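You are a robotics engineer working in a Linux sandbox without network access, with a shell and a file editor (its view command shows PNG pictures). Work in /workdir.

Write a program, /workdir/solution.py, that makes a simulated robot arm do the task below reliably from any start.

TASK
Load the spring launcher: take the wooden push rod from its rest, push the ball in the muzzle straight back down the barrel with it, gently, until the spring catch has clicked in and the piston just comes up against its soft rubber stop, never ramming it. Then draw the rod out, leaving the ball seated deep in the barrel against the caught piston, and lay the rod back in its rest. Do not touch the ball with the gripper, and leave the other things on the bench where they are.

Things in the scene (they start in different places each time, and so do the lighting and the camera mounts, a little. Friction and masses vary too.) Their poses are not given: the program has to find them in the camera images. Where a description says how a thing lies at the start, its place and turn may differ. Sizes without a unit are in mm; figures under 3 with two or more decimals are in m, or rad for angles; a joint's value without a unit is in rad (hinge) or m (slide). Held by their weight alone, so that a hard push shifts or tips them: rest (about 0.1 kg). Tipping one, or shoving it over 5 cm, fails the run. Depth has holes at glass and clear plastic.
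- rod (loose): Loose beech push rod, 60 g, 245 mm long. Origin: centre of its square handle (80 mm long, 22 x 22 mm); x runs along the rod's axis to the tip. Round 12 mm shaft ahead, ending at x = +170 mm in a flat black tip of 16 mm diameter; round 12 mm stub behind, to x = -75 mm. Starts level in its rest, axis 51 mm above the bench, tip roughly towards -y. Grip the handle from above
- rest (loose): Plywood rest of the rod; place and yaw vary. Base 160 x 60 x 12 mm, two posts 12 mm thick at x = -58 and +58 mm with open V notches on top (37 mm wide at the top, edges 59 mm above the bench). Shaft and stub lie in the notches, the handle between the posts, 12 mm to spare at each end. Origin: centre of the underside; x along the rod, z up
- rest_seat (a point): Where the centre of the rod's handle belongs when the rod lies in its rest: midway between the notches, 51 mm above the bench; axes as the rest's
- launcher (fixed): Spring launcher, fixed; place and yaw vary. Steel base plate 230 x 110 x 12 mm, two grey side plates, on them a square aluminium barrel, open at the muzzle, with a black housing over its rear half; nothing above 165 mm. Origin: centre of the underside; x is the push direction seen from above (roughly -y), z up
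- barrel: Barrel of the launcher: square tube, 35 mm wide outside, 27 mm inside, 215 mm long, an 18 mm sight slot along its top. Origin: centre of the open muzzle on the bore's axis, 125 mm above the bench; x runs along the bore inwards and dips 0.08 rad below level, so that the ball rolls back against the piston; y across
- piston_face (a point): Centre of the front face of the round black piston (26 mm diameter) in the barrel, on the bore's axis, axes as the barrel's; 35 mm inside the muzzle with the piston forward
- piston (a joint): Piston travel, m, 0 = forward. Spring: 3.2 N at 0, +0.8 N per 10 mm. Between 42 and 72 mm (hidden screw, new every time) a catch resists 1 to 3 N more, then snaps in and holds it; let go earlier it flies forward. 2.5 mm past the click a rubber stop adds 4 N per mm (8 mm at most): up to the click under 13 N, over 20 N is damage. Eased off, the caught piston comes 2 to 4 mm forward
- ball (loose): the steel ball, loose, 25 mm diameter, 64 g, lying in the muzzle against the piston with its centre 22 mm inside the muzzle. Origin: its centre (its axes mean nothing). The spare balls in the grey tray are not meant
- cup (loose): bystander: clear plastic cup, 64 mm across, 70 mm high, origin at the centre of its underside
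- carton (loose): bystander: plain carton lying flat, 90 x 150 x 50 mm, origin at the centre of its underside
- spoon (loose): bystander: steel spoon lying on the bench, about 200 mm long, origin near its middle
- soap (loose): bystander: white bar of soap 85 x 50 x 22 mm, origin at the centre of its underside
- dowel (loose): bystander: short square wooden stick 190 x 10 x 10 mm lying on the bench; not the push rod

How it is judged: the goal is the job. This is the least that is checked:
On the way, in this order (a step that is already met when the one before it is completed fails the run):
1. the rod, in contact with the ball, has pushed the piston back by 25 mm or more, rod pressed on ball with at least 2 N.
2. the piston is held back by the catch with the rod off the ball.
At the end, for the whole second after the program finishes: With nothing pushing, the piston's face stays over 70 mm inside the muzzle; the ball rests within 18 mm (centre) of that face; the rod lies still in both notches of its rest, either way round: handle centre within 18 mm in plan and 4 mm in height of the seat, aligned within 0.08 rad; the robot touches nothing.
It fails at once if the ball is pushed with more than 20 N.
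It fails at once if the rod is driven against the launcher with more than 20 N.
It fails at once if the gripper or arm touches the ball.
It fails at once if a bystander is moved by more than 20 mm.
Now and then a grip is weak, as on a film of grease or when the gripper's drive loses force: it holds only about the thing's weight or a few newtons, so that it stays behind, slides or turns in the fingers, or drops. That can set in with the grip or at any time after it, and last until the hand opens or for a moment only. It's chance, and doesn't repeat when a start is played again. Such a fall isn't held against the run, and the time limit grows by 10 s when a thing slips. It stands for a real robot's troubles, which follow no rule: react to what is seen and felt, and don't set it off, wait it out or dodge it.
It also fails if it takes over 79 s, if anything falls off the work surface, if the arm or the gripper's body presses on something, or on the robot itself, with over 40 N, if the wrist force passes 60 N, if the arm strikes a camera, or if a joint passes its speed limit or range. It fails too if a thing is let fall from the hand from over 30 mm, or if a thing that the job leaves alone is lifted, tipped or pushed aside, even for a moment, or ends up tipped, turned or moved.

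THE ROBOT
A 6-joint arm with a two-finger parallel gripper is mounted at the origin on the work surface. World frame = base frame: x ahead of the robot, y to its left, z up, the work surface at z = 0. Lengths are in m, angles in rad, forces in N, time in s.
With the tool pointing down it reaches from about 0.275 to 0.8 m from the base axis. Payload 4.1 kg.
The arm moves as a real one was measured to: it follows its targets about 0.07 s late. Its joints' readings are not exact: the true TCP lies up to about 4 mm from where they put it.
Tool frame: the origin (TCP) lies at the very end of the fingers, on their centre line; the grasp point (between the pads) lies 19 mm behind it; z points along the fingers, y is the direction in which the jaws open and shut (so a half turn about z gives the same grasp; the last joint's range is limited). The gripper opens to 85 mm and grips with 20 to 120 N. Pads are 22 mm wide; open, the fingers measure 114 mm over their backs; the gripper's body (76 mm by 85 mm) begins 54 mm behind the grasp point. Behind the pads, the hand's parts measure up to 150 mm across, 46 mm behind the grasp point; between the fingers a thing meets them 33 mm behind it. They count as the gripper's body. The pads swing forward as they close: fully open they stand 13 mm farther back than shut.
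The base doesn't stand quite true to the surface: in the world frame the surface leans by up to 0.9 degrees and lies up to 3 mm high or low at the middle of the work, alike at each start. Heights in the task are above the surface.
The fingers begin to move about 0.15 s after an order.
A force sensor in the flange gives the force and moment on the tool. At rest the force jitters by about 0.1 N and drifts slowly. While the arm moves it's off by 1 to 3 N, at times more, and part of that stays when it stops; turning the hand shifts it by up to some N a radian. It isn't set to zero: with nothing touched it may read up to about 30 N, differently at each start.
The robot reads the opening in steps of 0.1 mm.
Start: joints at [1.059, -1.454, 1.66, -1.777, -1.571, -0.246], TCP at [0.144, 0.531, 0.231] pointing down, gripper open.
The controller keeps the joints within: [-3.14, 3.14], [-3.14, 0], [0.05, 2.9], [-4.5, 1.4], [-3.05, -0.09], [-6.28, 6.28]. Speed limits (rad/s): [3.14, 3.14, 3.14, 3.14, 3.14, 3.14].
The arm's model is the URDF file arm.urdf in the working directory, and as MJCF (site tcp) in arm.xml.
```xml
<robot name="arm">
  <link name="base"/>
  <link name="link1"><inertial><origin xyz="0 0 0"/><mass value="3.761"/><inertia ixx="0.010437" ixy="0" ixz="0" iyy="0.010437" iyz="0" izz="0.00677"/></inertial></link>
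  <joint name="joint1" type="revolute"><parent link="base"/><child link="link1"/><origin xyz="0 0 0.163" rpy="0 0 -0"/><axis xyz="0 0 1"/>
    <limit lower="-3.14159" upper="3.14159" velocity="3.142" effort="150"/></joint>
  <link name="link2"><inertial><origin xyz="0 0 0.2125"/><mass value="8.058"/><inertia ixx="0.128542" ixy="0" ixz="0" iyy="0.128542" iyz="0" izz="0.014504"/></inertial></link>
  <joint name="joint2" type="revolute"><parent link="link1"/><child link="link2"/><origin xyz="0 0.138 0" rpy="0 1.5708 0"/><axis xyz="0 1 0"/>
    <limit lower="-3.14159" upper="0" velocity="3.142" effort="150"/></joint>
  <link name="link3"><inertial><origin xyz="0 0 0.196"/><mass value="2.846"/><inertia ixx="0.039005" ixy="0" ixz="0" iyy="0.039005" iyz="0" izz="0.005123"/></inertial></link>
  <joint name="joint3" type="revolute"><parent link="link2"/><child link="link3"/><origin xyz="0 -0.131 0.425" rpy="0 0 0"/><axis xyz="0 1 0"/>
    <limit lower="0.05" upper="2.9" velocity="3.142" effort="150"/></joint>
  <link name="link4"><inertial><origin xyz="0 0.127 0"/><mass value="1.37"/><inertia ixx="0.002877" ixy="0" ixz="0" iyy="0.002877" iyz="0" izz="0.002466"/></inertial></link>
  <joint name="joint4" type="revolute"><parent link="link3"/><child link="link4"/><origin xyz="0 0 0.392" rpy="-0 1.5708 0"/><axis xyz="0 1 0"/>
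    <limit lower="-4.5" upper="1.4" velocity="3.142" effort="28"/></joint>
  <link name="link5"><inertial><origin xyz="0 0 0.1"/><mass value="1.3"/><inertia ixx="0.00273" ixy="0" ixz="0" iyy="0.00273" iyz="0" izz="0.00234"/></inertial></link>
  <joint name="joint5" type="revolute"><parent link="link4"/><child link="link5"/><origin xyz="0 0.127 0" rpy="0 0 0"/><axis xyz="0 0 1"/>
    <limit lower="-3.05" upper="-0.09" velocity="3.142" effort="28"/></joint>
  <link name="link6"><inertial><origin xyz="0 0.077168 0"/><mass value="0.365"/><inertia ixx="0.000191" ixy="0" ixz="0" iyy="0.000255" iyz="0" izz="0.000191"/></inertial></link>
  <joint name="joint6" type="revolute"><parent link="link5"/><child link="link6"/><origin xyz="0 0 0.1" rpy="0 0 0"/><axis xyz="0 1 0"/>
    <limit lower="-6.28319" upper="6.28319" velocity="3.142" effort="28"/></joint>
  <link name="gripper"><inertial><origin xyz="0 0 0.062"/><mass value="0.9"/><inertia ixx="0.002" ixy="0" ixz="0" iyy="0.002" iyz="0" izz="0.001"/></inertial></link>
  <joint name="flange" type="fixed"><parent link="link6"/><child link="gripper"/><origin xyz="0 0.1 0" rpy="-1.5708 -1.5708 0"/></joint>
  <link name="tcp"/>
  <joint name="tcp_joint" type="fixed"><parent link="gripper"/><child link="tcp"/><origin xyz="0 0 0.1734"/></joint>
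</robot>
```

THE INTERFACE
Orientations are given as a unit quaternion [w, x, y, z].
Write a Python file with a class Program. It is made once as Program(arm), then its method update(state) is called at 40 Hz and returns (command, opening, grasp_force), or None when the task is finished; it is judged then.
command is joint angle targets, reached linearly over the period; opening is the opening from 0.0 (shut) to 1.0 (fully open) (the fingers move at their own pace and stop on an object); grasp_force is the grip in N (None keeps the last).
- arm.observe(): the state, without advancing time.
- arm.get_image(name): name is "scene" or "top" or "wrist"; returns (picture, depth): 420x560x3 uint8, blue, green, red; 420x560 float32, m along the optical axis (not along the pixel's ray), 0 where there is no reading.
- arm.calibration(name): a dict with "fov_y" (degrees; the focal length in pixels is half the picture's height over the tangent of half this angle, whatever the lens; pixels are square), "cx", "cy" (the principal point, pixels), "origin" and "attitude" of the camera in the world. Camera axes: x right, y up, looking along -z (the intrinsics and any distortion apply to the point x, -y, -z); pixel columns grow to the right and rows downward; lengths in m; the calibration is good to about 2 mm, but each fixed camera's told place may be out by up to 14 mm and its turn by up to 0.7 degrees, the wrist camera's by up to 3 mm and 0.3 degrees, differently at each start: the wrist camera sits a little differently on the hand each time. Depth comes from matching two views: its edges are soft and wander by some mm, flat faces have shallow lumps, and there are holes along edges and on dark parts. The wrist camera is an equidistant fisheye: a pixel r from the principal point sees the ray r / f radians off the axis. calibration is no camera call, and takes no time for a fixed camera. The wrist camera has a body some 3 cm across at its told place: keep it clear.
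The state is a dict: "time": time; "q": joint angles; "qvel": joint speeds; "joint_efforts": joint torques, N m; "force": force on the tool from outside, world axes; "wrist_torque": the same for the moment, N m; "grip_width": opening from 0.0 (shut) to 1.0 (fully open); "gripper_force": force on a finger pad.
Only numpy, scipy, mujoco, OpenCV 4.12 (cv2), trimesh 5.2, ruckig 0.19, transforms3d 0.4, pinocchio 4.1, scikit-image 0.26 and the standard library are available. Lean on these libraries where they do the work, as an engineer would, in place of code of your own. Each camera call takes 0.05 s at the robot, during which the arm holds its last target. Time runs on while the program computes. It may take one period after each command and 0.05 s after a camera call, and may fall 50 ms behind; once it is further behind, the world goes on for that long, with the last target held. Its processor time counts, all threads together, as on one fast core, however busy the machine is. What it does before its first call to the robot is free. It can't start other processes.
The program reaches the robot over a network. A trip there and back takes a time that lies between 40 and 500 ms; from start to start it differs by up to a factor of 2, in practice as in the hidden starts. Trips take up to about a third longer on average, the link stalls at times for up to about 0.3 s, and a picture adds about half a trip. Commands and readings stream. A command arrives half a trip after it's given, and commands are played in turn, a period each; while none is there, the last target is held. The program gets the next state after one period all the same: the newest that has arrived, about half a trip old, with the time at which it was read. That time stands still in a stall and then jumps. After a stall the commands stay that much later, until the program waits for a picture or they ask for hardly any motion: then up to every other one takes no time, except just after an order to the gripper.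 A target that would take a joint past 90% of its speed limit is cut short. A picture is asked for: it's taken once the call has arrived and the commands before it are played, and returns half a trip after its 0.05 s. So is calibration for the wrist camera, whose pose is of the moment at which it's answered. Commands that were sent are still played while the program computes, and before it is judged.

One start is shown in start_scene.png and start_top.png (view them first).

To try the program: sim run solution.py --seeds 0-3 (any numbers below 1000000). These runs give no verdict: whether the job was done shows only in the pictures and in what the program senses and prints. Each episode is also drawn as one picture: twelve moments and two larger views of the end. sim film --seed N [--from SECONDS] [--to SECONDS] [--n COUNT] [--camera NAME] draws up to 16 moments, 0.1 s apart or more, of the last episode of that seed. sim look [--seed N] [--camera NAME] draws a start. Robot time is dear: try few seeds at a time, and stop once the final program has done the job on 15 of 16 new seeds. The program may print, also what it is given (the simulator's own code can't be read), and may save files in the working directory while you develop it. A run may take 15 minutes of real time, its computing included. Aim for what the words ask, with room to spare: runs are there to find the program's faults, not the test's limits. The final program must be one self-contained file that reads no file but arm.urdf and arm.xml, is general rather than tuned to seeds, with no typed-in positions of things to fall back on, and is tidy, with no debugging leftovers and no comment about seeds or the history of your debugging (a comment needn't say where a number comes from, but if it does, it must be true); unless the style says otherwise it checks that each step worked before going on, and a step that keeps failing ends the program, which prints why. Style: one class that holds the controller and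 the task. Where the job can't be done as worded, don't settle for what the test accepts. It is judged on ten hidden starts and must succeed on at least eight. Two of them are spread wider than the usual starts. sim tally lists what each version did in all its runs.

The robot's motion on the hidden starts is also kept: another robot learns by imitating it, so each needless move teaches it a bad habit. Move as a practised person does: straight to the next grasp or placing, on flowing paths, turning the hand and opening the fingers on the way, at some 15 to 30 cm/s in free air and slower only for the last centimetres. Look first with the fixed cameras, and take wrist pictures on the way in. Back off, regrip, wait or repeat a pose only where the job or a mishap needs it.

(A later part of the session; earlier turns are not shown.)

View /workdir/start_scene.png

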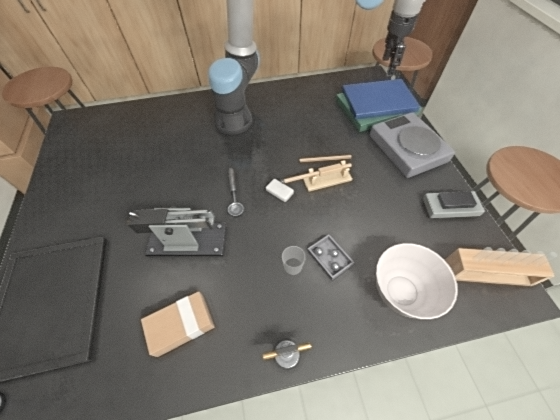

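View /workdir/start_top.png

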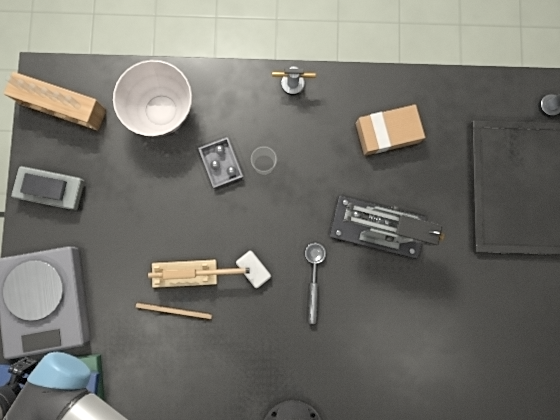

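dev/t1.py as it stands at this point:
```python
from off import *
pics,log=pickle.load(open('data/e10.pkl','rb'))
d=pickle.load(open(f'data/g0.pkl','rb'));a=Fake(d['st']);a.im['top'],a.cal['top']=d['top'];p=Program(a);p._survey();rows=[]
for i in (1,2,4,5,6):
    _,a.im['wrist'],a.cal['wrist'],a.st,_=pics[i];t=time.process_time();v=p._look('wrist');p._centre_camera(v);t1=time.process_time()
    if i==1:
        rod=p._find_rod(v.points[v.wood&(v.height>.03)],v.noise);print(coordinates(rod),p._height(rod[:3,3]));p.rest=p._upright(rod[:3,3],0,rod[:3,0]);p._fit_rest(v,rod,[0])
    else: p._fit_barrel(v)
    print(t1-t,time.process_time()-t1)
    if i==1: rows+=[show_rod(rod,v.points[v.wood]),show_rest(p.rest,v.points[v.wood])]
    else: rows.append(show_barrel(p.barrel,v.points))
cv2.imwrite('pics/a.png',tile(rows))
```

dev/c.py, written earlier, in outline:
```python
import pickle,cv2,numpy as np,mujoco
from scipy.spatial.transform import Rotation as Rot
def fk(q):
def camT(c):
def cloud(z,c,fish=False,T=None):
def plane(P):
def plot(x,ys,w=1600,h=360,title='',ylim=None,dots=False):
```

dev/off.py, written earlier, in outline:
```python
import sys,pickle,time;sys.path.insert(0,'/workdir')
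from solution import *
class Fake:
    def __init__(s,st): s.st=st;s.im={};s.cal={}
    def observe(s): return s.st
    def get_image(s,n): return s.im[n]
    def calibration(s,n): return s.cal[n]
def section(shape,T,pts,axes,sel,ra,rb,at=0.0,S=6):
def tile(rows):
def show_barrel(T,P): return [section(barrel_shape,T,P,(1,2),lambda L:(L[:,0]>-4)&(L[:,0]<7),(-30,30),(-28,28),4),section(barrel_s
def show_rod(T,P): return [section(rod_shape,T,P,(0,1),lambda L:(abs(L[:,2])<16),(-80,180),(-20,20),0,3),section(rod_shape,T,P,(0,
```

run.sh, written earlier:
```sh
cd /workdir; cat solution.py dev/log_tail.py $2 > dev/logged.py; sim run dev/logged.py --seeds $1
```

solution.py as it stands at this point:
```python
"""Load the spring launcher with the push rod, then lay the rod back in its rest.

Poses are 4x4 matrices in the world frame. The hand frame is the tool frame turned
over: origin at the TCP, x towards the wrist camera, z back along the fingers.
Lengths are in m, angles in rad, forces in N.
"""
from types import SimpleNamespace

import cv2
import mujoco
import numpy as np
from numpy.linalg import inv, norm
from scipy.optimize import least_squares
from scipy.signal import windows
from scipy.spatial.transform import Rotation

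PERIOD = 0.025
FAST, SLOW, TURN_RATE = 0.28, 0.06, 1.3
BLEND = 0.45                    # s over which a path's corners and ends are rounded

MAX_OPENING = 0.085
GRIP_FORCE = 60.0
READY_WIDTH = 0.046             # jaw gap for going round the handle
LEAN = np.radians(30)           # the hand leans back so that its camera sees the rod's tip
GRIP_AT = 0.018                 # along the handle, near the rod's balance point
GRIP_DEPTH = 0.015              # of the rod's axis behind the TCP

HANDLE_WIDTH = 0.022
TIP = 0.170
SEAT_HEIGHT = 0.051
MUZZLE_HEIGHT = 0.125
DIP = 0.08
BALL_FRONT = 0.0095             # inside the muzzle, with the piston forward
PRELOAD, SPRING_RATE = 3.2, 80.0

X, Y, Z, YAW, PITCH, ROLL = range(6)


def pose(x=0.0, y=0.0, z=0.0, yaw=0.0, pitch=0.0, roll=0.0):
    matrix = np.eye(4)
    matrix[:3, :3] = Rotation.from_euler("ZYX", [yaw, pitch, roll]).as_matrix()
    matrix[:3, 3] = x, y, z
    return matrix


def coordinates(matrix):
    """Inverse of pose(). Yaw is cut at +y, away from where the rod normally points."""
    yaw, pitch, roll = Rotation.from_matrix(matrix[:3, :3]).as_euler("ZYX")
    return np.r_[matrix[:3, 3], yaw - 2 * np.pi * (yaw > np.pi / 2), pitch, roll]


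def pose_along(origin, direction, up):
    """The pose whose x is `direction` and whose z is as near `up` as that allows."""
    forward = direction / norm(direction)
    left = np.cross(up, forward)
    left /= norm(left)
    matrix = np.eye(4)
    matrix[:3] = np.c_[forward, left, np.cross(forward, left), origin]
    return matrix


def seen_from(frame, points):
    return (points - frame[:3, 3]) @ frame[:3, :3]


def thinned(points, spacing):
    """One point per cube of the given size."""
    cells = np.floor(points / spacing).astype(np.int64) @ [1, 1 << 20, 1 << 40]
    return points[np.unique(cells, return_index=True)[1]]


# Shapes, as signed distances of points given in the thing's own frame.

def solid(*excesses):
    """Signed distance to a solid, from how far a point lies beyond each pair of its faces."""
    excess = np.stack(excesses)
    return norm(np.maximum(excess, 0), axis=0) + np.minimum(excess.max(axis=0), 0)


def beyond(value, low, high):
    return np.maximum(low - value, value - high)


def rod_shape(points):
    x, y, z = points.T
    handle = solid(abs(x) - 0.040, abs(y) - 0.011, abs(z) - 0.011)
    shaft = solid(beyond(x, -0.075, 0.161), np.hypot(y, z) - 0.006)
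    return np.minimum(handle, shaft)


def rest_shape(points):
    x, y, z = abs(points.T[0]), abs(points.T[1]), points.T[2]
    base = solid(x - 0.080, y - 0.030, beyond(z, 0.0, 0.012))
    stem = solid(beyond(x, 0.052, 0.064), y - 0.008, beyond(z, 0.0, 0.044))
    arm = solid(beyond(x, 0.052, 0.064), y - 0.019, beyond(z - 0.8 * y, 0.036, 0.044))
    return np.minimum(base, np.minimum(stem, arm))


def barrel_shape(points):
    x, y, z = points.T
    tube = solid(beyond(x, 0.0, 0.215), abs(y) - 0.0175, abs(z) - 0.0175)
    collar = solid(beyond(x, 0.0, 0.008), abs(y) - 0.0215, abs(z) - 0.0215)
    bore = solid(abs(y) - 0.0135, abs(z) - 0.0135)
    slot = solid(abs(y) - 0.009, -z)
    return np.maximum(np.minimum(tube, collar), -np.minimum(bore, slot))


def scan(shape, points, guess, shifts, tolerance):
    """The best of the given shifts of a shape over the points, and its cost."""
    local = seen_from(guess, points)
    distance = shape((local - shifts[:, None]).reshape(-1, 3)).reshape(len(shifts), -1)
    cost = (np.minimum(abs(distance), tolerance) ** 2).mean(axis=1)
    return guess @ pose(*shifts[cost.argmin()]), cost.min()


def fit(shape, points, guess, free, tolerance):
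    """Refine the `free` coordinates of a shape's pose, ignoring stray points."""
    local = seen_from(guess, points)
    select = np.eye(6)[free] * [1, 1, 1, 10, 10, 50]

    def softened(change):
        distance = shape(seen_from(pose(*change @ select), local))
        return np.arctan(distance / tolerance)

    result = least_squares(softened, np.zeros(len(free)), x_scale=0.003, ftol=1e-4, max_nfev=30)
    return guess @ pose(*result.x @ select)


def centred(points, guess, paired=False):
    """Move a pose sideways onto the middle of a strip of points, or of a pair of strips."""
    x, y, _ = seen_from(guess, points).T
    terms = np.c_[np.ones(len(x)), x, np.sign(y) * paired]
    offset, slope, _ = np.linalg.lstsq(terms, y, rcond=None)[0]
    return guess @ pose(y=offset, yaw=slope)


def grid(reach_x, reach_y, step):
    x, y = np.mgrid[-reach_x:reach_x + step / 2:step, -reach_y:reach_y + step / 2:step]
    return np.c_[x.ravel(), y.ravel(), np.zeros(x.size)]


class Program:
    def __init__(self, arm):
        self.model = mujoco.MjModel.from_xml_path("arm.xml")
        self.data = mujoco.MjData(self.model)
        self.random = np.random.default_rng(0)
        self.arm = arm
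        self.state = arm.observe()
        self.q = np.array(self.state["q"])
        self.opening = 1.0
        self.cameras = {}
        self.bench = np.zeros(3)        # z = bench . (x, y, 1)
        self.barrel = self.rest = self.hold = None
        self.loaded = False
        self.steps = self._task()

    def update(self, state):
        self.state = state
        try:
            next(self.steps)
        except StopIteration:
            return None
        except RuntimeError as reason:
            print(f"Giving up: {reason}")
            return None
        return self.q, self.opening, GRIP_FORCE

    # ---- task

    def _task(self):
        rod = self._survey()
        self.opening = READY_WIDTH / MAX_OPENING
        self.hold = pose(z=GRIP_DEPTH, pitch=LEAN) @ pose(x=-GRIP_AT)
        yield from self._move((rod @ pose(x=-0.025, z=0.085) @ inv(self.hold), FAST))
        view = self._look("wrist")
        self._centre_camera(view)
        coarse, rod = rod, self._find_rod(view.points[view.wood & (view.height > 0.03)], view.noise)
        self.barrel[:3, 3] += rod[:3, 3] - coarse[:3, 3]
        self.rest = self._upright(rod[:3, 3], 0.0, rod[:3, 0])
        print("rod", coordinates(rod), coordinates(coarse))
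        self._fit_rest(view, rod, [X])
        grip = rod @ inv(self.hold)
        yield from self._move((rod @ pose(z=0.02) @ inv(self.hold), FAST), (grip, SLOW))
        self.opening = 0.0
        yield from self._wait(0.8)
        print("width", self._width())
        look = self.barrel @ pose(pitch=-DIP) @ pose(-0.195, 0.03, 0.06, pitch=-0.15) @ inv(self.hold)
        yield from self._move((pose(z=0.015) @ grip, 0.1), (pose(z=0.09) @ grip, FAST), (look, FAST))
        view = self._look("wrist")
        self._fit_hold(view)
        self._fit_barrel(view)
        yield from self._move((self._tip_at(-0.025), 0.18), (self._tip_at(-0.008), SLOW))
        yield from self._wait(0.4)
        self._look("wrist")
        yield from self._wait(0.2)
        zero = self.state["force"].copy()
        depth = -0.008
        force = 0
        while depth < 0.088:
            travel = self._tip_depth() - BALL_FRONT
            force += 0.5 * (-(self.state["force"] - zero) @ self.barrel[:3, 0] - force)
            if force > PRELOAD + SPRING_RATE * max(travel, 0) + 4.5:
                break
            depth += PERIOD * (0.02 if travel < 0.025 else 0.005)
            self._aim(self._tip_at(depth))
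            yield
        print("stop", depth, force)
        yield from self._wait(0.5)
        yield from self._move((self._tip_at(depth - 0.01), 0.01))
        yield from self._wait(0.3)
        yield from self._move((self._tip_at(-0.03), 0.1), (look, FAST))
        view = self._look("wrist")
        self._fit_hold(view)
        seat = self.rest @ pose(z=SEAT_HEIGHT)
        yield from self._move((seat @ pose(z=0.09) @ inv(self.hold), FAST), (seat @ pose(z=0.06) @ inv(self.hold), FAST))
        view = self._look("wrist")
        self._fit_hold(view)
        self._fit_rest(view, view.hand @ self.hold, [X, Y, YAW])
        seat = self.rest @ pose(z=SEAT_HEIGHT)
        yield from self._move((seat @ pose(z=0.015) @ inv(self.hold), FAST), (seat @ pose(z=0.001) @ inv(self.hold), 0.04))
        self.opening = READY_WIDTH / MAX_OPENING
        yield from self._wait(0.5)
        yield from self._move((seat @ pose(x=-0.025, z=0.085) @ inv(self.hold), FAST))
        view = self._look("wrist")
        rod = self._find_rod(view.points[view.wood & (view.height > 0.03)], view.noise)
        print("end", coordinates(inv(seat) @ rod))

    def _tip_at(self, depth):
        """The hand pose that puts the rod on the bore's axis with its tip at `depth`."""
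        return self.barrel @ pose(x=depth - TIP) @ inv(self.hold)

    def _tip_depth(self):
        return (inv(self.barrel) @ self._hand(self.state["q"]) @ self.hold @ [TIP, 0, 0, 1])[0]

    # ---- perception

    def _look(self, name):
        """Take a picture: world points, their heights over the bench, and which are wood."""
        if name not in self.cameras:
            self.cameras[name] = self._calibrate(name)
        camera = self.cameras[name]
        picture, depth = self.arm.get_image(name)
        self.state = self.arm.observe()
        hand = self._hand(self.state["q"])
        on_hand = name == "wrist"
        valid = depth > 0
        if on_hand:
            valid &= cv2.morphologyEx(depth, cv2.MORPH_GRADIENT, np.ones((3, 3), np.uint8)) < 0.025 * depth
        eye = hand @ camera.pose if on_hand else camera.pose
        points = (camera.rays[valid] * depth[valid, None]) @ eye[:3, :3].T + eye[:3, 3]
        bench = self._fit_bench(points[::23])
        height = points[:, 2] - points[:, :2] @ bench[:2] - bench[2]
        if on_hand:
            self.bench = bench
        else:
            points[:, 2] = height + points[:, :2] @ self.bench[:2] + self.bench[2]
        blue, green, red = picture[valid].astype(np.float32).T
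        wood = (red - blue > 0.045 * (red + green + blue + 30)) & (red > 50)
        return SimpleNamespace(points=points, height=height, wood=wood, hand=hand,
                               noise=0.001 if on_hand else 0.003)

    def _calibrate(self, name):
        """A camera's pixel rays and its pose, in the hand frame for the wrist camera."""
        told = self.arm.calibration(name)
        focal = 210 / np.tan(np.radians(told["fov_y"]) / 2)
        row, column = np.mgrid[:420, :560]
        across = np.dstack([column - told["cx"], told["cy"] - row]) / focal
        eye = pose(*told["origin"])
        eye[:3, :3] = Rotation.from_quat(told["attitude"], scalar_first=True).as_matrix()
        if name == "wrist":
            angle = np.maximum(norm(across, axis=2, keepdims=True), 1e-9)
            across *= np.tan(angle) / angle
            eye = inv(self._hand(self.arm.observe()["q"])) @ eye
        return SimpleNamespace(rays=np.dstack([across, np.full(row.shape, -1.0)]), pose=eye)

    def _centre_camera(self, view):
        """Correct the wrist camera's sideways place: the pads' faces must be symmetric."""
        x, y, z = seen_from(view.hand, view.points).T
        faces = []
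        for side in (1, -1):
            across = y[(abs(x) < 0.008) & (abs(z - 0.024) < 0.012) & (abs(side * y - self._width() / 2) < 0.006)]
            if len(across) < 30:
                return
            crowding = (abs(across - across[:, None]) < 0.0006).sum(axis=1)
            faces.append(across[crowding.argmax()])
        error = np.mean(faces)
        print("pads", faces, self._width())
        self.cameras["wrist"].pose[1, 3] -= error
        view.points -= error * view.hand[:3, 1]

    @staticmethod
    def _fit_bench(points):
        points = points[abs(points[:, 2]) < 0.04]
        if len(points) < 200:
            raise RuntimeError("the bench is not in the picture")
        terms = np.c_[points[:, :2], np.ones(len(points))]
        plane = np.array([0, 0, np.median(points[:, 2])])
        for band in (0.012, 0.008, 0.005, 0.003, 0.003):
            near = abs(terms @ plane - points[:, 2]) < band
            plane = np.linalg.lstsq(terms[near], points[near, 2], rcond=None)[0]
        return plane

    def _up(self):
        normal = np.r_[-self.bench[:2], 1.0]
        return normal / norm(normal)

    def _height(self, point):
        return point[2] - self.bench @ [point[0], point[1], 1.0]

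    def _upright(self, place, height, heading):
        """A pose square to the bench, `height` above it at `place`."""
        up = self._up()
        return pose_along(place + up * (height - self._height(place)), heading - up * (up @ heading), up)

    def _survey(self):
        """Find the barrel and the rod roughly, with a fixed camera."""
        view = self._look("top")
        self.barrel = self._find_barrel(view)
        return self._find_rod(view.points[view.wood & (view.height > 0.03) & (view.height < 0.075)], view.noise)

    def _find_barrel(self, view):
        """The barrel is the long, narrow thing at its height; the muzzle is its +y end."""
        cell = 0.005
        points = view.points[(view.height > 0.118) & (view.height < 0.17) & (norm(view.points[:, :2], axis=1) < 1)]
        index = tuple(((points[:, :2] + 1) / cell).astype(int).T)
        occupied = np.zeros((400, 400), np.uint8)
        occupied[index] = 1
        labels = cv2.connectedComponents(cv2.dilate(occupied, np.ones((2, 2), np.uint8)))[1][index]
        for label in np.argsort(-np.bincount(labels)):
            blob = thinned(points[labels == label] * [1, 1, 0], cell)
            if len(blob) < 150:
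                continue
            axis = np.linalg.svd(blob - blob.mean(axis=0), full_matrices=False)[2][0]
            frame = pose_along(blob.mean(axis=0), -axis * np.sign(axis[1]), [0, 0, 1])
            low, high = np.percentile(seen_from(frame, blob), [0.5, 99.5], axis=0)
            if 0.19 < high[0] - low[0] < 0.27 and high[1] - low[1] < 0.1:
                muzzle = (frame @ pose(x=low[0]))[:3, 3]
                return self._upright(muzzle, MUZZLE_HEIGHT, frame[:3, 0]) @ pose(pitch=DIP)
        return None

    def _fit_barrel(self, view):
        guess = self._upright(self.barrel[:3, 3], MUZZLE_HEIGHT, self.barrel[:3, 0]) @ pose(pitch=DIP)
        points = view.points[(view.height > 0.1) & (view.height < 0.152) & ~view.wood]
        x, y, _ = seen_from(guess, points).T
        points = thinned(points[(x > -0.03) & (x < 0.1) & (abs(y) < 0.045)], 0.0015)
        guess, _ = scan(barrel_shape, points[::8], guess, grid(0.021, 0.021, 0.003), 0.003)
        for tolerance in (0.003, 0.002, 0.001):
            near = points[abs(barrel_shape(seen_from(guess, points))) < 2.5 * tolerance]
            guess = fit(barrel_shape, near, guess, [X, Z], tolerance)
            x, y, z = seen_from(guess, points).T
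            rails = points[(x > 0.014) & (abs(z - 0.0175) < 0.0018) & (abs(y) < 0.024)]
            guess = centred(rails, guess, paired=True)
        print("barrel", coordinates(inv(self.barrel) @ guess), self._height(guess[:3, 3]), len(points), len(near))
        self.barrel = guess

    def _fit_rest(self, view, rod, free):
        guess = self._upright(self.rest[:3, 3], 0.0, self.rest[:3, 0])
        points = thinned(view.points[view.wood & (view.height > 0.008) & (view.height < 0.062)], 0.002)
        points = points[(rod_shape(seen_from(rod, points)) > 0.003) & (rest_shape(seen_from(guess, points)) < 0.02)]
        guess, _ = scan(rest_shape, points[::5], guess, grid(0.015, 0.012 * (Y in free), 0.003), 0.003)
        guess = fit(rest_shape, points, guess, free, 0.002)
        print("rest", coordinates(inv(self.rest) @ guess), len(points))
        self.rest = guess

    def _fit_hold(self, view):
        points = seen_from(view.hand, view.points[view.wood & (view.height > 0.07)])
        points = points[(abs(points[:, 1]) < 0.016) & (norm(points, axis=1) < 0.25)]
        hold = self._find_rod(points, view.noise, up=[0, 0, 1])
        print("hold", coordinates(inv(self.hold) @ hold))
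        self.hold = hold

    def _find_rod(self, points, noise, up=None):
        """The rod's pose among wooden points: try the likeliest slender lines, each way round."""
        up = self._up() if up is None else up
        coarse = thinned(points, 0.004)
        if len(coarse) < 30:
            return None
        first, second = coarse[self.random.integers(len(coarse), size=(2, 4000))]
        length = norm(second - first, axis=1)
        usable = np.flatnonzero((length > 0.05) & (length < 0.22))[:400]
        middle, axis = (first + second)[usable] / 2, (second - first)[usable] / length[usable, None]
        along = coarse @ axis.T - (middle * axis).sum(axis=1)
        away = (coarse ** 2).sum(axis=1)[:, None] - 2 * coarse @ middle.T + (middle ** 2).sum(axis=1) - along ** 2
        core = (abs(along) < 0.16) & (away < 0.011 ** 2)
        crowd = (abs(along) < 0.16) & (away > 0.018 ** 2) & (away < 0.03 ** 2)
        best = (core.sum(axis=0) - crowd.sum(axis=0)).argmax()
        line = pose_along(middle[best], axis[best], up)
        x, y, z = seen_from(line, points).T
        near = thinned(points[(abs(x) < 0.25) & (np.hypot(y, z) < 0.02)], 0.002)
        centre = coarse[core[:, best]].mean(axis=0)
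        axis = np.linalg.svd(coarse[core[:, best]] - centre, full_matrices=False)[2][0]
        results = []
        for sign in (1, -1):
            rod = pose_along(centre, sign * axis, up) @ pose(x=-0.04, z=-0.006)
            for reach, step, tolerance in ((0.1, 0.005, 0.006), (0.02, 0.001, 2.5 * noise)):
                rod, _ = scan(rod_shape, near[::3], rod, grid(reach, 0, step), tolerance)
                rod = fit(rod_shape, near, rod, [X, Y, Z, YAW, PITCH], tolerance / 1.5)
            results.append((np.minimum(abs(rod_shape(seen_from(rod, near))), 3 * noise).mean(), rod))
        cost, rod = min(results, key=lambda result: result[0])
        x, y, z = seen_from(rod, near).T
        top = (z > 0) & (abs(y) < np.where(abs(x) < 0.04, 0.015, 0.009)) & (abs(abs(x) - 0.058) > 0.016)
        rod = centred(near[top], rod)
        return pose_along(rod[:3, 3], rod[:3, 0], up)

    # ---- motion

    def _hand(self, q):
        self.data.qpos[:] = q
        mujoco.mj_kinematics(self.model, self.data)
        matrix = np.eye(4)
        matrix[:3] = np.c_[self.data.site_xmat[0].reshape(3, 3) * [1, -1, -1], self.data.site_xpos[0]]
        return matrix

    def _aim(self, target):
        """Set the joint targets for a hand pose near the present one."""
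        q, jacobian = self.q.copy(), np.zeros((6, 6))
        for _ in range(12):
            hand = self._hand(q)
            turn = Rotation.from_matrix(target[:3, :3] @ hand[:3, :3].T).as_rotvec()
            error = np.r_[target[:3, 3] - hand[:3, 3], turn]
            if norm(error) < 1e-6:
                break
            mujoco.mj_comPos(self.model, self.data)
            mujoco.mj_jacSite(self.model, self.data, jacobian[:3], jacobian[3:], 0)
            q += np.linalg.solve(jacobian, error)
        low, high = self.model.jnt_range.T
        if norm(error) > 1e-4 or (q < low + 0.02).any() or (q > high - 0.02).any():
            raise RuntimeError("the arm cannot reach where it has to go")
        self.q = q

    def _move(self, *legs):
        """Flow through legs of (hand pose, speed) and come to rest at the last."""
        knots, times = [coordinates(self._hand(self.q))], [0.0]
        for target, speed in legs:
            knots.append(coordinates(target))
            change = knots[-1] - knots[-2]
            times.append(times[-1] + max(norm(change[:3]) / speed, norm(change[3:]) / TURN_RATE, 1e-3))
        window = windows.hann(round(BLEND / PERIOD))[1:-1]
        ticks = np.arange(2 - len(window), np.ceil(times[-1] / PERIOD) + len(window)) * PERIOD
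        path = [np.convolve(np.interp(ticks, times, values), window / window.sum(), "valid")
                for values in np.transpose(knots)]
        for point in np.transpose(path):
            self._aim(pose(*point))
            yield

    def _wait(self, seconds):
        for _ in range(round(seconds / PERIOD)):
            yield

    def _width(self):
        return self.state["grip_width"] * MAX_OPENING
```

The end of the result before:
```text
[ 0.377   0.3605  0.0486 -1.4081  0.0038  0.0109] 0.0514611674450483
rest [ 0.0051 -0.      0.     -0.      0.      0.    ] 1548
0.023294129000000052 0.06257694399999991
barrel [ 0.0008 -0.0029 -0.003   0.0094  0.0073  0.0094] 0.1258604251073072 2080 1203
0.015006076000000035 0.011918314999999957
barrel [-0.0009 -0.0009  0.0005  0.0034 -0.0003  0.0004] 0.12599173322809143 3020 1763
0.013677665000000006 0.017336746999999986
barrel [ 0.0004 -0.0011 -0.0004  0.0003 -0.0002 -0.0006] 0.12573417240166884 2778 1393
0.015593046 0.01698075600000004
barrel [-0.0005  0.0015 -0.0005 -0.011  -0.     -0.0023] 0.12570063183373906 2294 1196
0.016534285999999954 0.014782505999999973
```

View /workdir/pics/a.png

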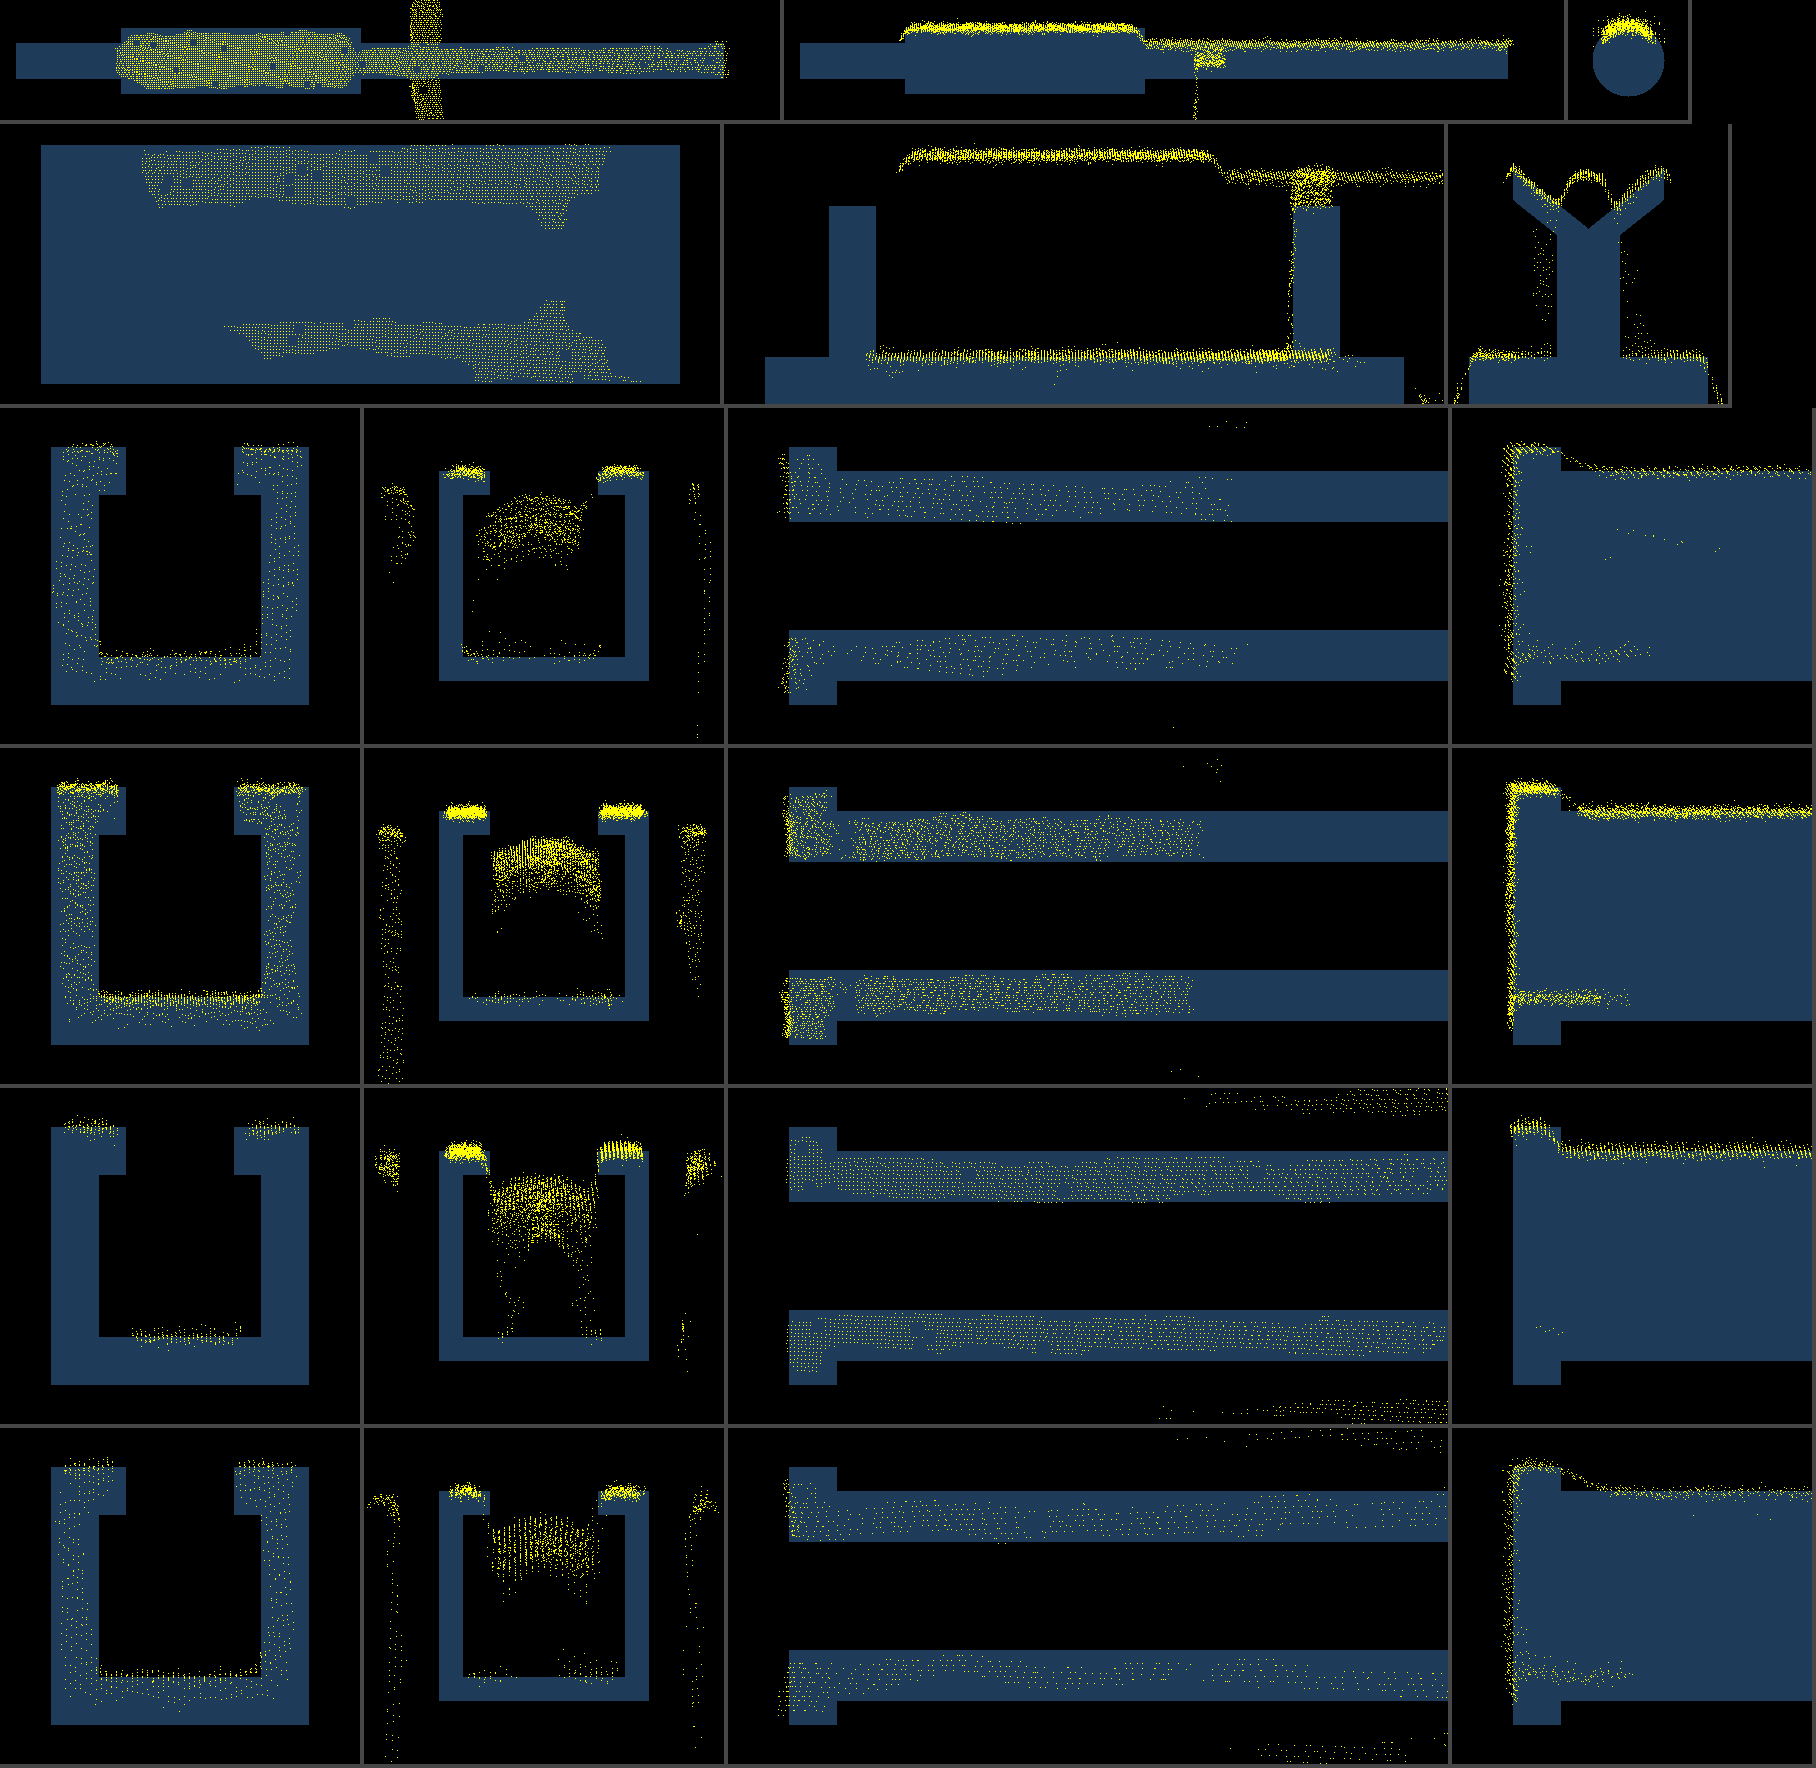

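```bash
cd /workdir; python3 - <<'E'
s=open('solution.py').read()
s=s.replace('''        if on_hand:
            valid &= cv2.morphologyEx(depth, cv2.MORPH_GRADIENT, np.ones((3, 3), np.uint8)) < 0.025 * depth
''','''        step = cv2.morphologyEx(depth, cv2.MORPH_GRADIENT, np.ones((3, 3), np.uint8))
        flat = (step < 0.025 * depth)[valid] | (not on_hand)
''')
s=s.replace('''SimpleNamespace(points=points, height=height, wood=wood, hand=hand,
''','''SimpleNamespace(points=points[flat], height=height[flat], wood=wood[flat], unfiltered=points, hand=hand,
''').replace("seen_from(view.hand, view.points).T\n        faces","seen_from(view.hand, view.unfiltered).T\n        faces")
open('solution.py','w').write(s)
E
OMP_NUM_THREADS=1 OPENBLAS_NUM_THREADS=1 python3 dev/t1.py | grep pads; sh dev/run.sh 0
```

```text
pads [np.float64(0.02587645436930385), np.float64(-0.02552877290197488)] 0.05104877049180328
pads [np.float64(0.025757220297310188), np.float64(-0.02553102757405536)] 0.05104877049180328
pads [np.float64(0.025601382617643022), np.float64(-0.02565567469270675)] 0.05104877049180328
pads [np.float64(0.025637384408753013), np.float64(-0.025757927978485227)] 0.05104877049180328
pads [np.float64(0.025661953132851797), np.float64(-0.02581091013316972)] 0.05104877049180328
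seed 0: ran (29.9 s, 0.47 s of it while the program computed)
  peaks (forces smoothed over 0.04 s; joint_speed as a share of its limit): {'wrist_N': 15.64, 'joint_speed': 0.38}
  printed:
    /workdir/data/r011_792.pkl
    pads [np.float64(0.023445810955805245), np.float64(-0.02281986003936443)] 0.04595573770491804
    rod [ 0.3766  0.3602  0.0487 -1.4084  0.0033  0.0109] [ 0.3848  0.3656  0.0476 -1.4156  0.0321  0.    ]
    rest [ 0.0047 -0.      0.      0.      0.     -0.    ] 1576
    width 0.0210827868852459
    hold [-0.0005  0.0014 -0.0003 -0.0131 -0.0029  0.0076]
    barrel [-0.0068  0.0038 -0.0047 -0.008   0.0076  0.0081] 0.1258754168880955 2181 1259
    stop 0.07975000000000007 13.250385010156815
    hold [-0.0003  0.      0.      0.     -0.0005 -0.    ]
    hold [ 0.0001  0.0003  0.     -0.0019  0.0007  0.0011]
    rest [-0.0011 -0.0003 -0.0004  0.0122  0.0001  0.0004] 306
    end [ 0.0006 -0.0014  0.0007  0.0103 -0.002  -0.0016]
seed 0 drawn, picture: /workdir/pics/film_12_0.png
1 run
```

```bash
cd /workdir; cat > dev/pl.py <<'E'
from c import plot,fk
from off import *
import glob
f=sorted(glob.glob('data/r%03d*'%int(sys.argv[1])))[0];d=pickle.load(open(f,'rb'));L=d['log']
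F4=np.diag([1,-1,-1,1.])
t=np.array([s['time'] for s,_,_ in L]);F=np.array([s['force'] for s,_,_ in L]);M=np.array([s['wrist_torque'] for s,_,_ in L])
tip=np.array([(inv(n['barrel'])@fk(s['q'])@F4@n['hold']@[TIP,0,0,1])[:3] if n['hold'] is not None else [-1,0,0] for s,n,_ in L])*1000
tipc=np.array([(inv(n['barrel'])@fk(n['q'])@F4@n['hold']@[TIP,0,0,1])[:3] if n['hold'] is not None else [-1,0,0] for s,n,_ in L])*1000
k=np.flatnonzero((tip[:,0]>-12)&(norm(tip[:,1:],axis=1)<8)&(t>3));k=np.arange(k[0],k[-1])
B=L[k[0]][1]['barrel'];Fb=-(F-F[k[:30]].mean(0))@B[:3,:3];line=np.where(tip[:,0]>9.5,3.2+.08*(tip[:,0]-9.5),0)
w=np.array([[s['grip_width']*85,s['gripper_force']] for s,_,_ in L])
cv2.imwrite('pics/a.png',np.vstack([plot(t[k],np.c_[Fb,line][k],title='F vs t'),plot(tip[k,0],np.c_[Fb[:,0],line][k],title='F vs depth',h=500),plot(t[k],np.c_[(tipc-tip)[k]],title='lag',ylim=(-2,4),h=250),plot(t[k],(M-M[k[0]])[k]@B[:3,:3],title='M',h=250),plot(t,w,title='grip',h=250)]))
ims=[p[1][0] for p in d['pics']];ims+=[ims[0]*0]*(-len(ims)%4)
cv2.imwrite('pics/b.png',np.vstack([np.hstack(ims[i:i+4]) for i in range(0,len(ims),4)]))
E
python3 dev/pl.py 11
```

View /workdir/pics/a.png

View /workdir/pics/b.png

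View /workdir/pics/film_12_0.png

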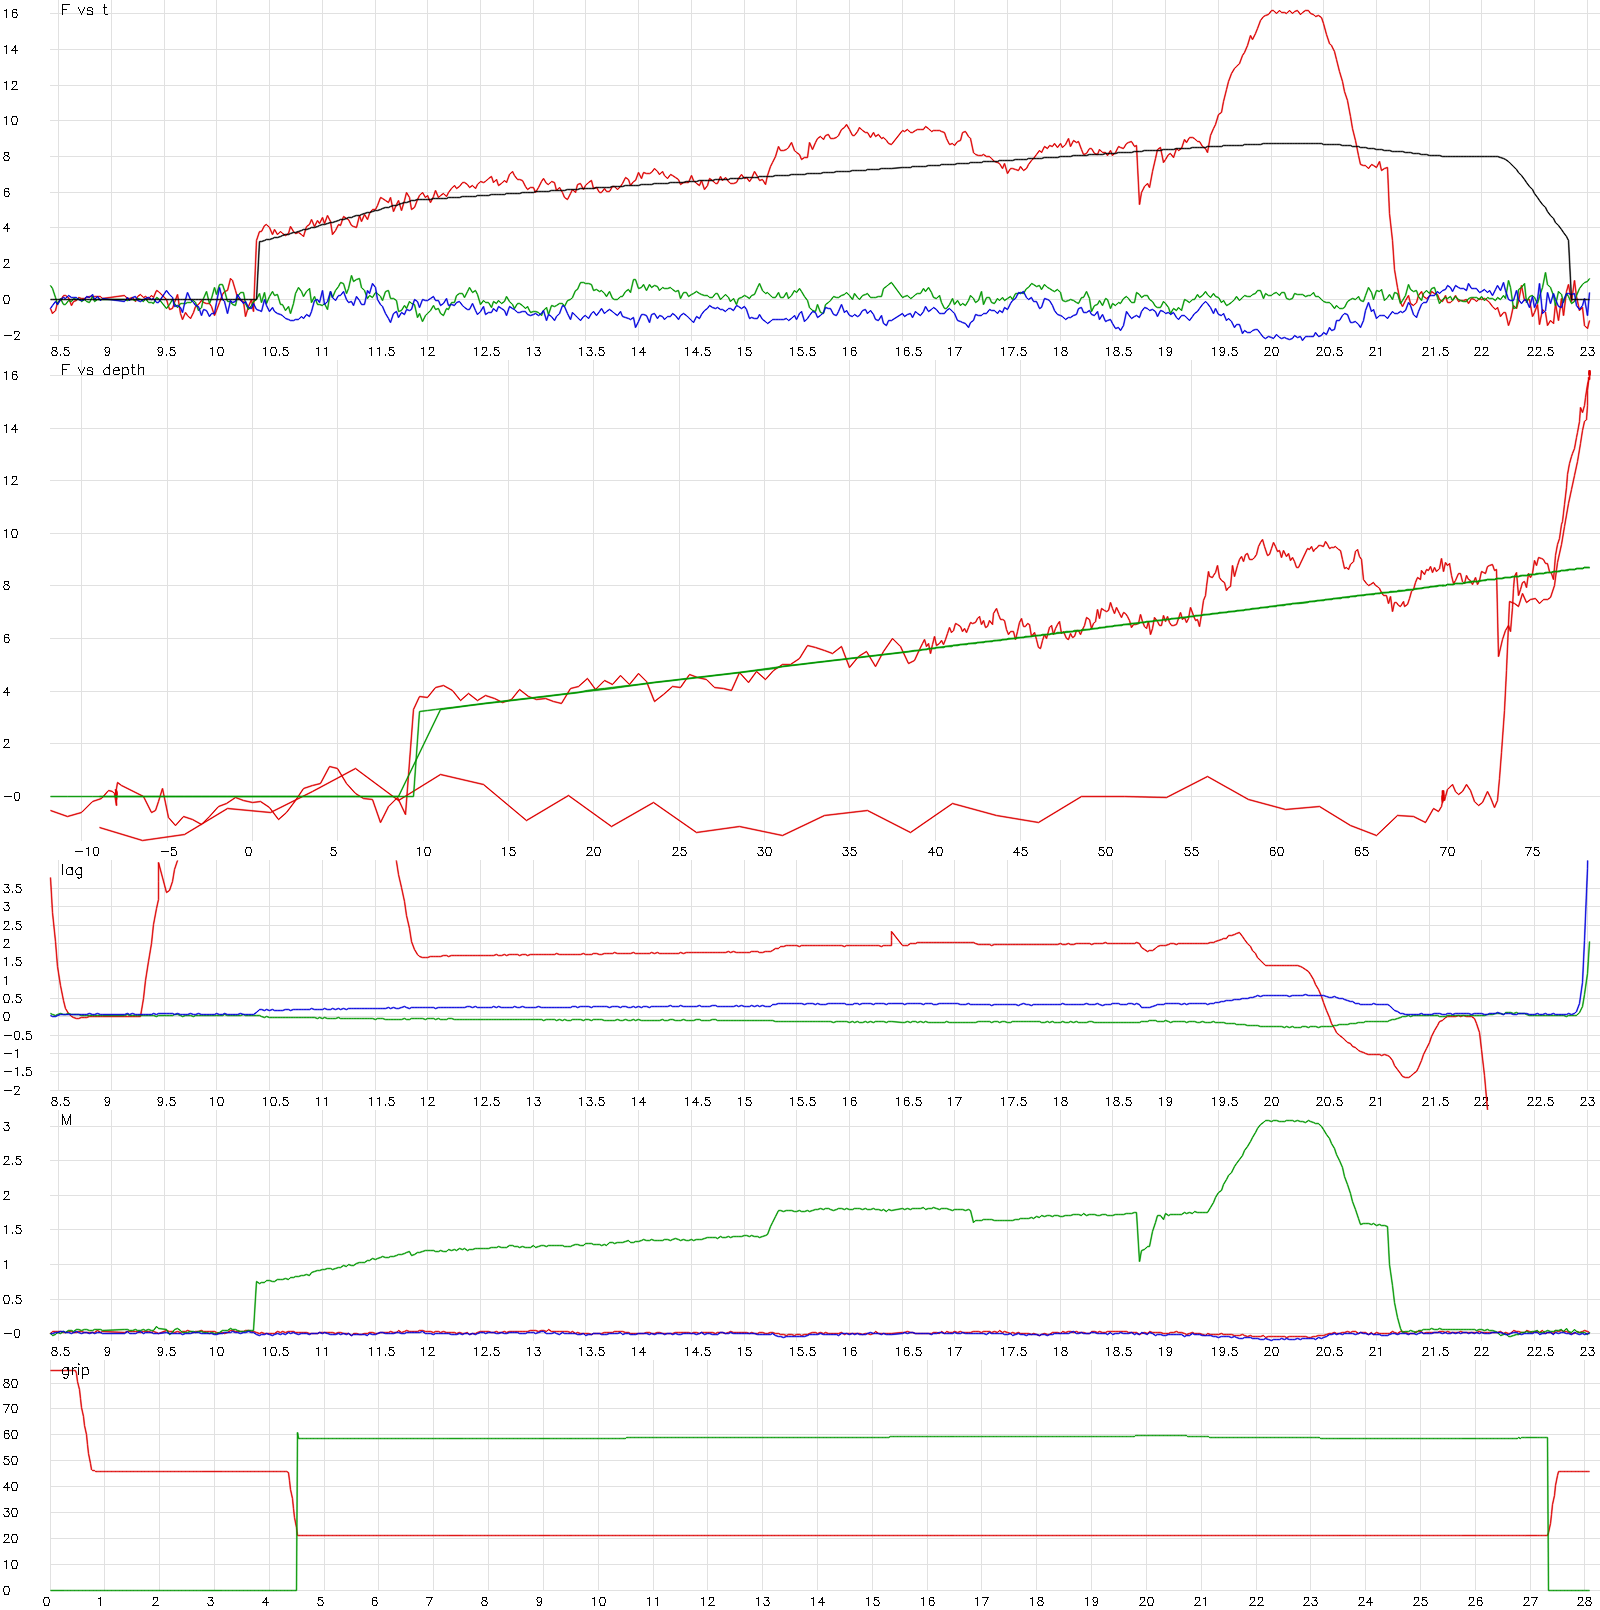

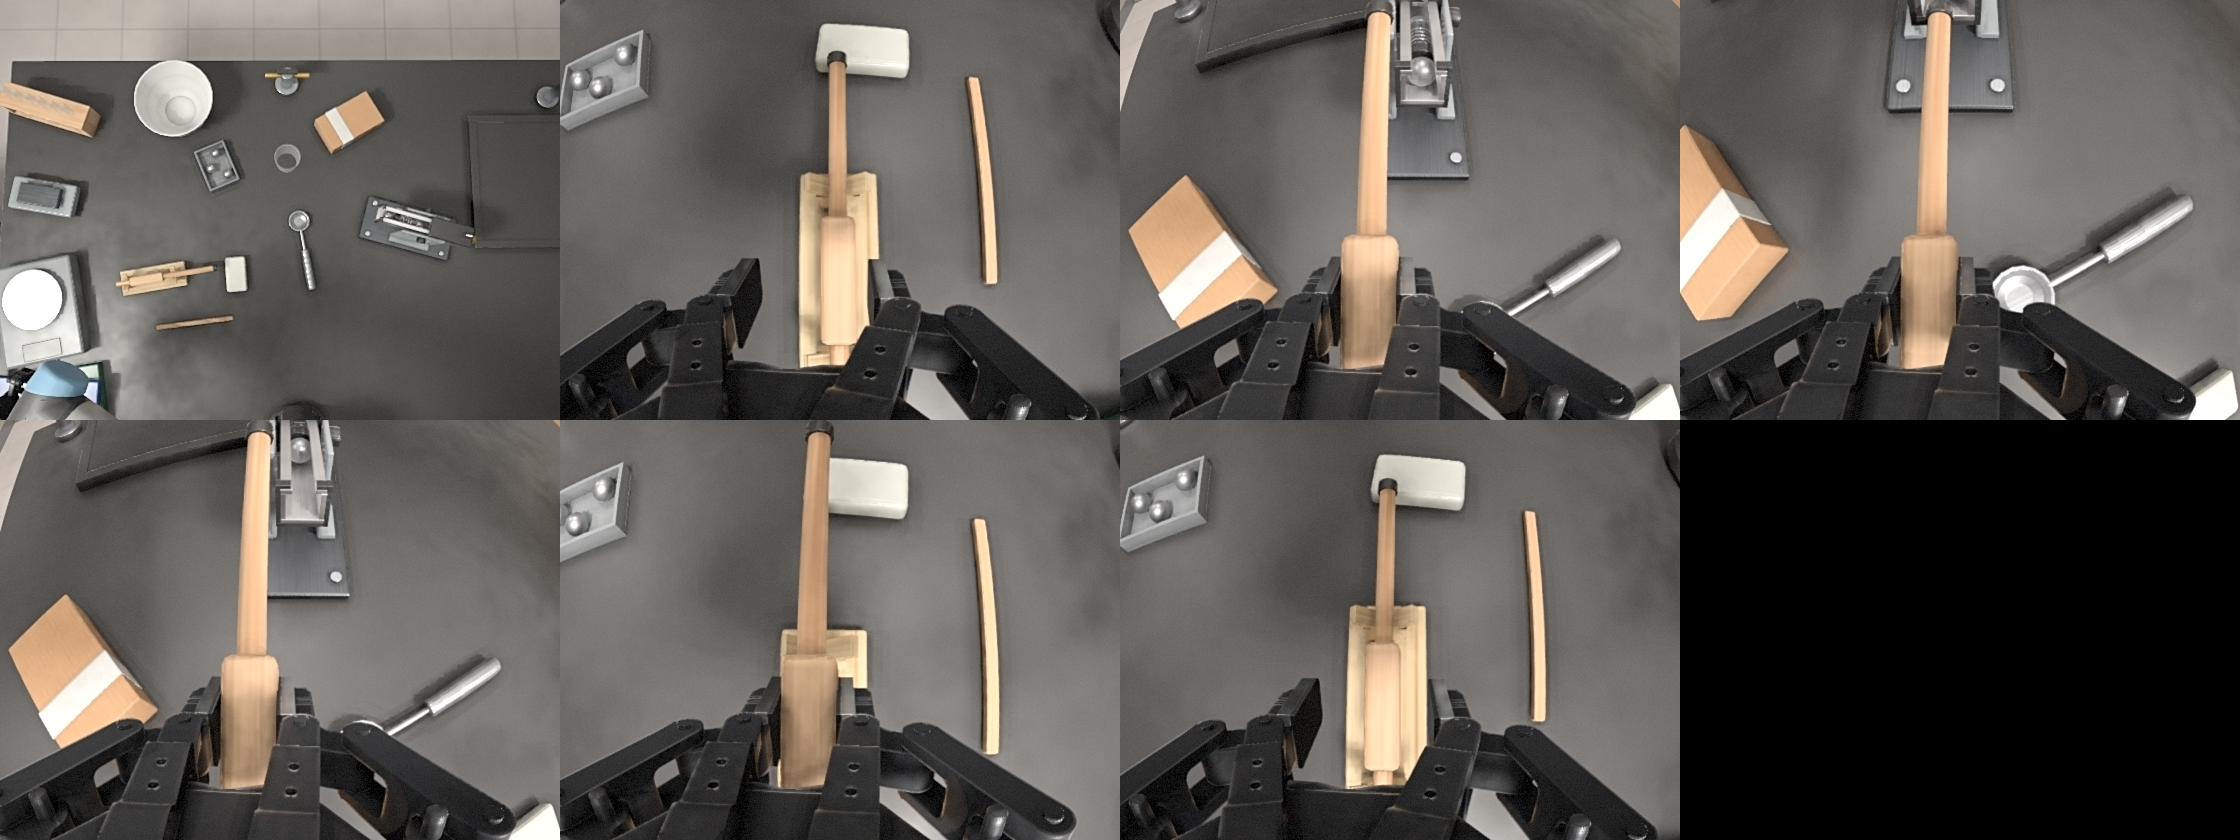

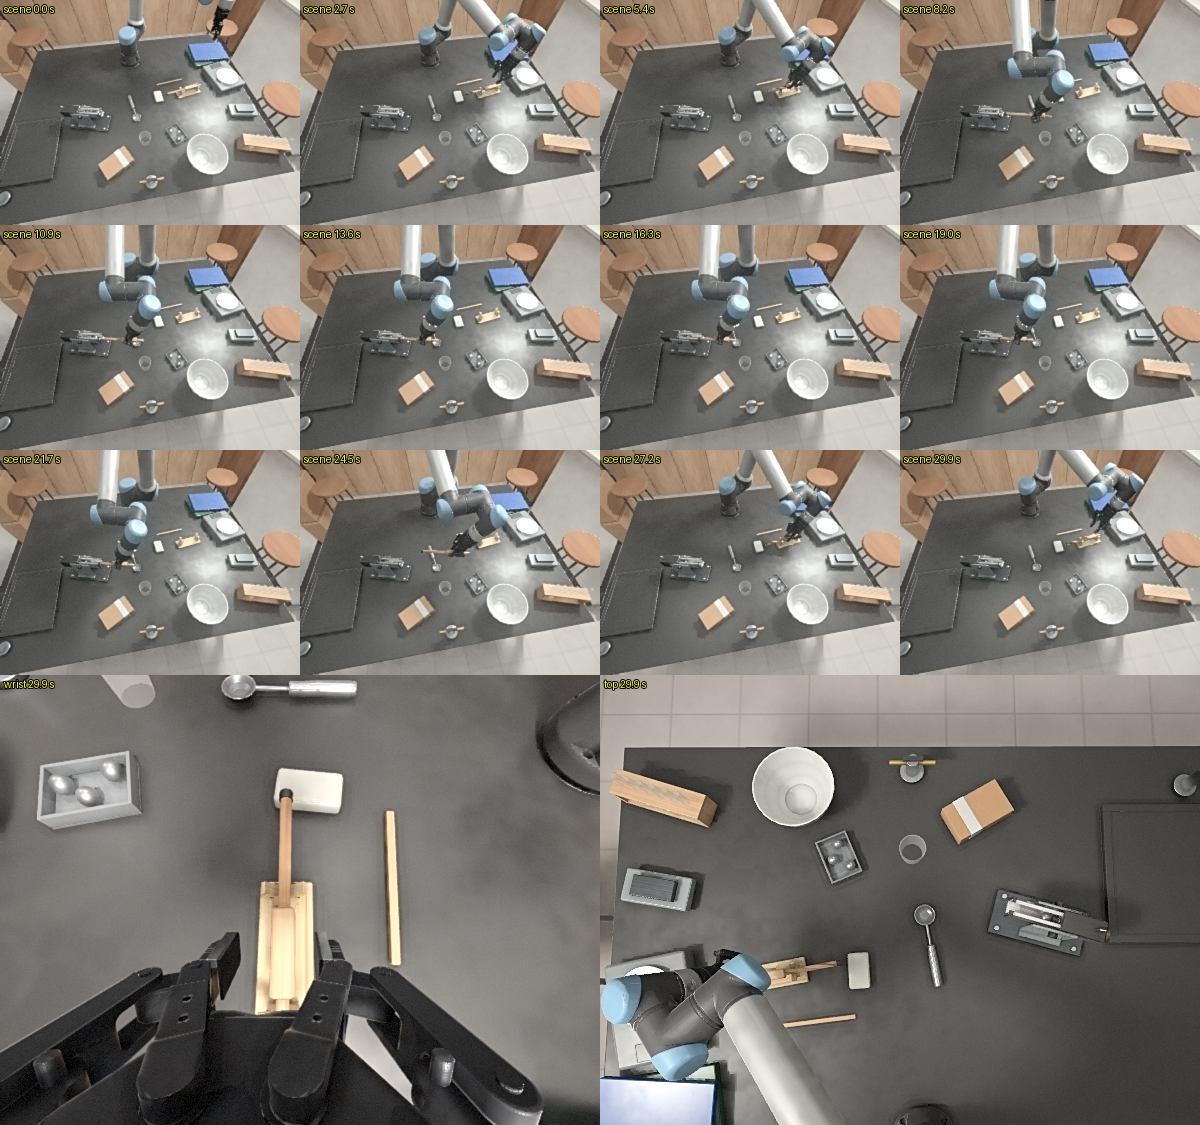

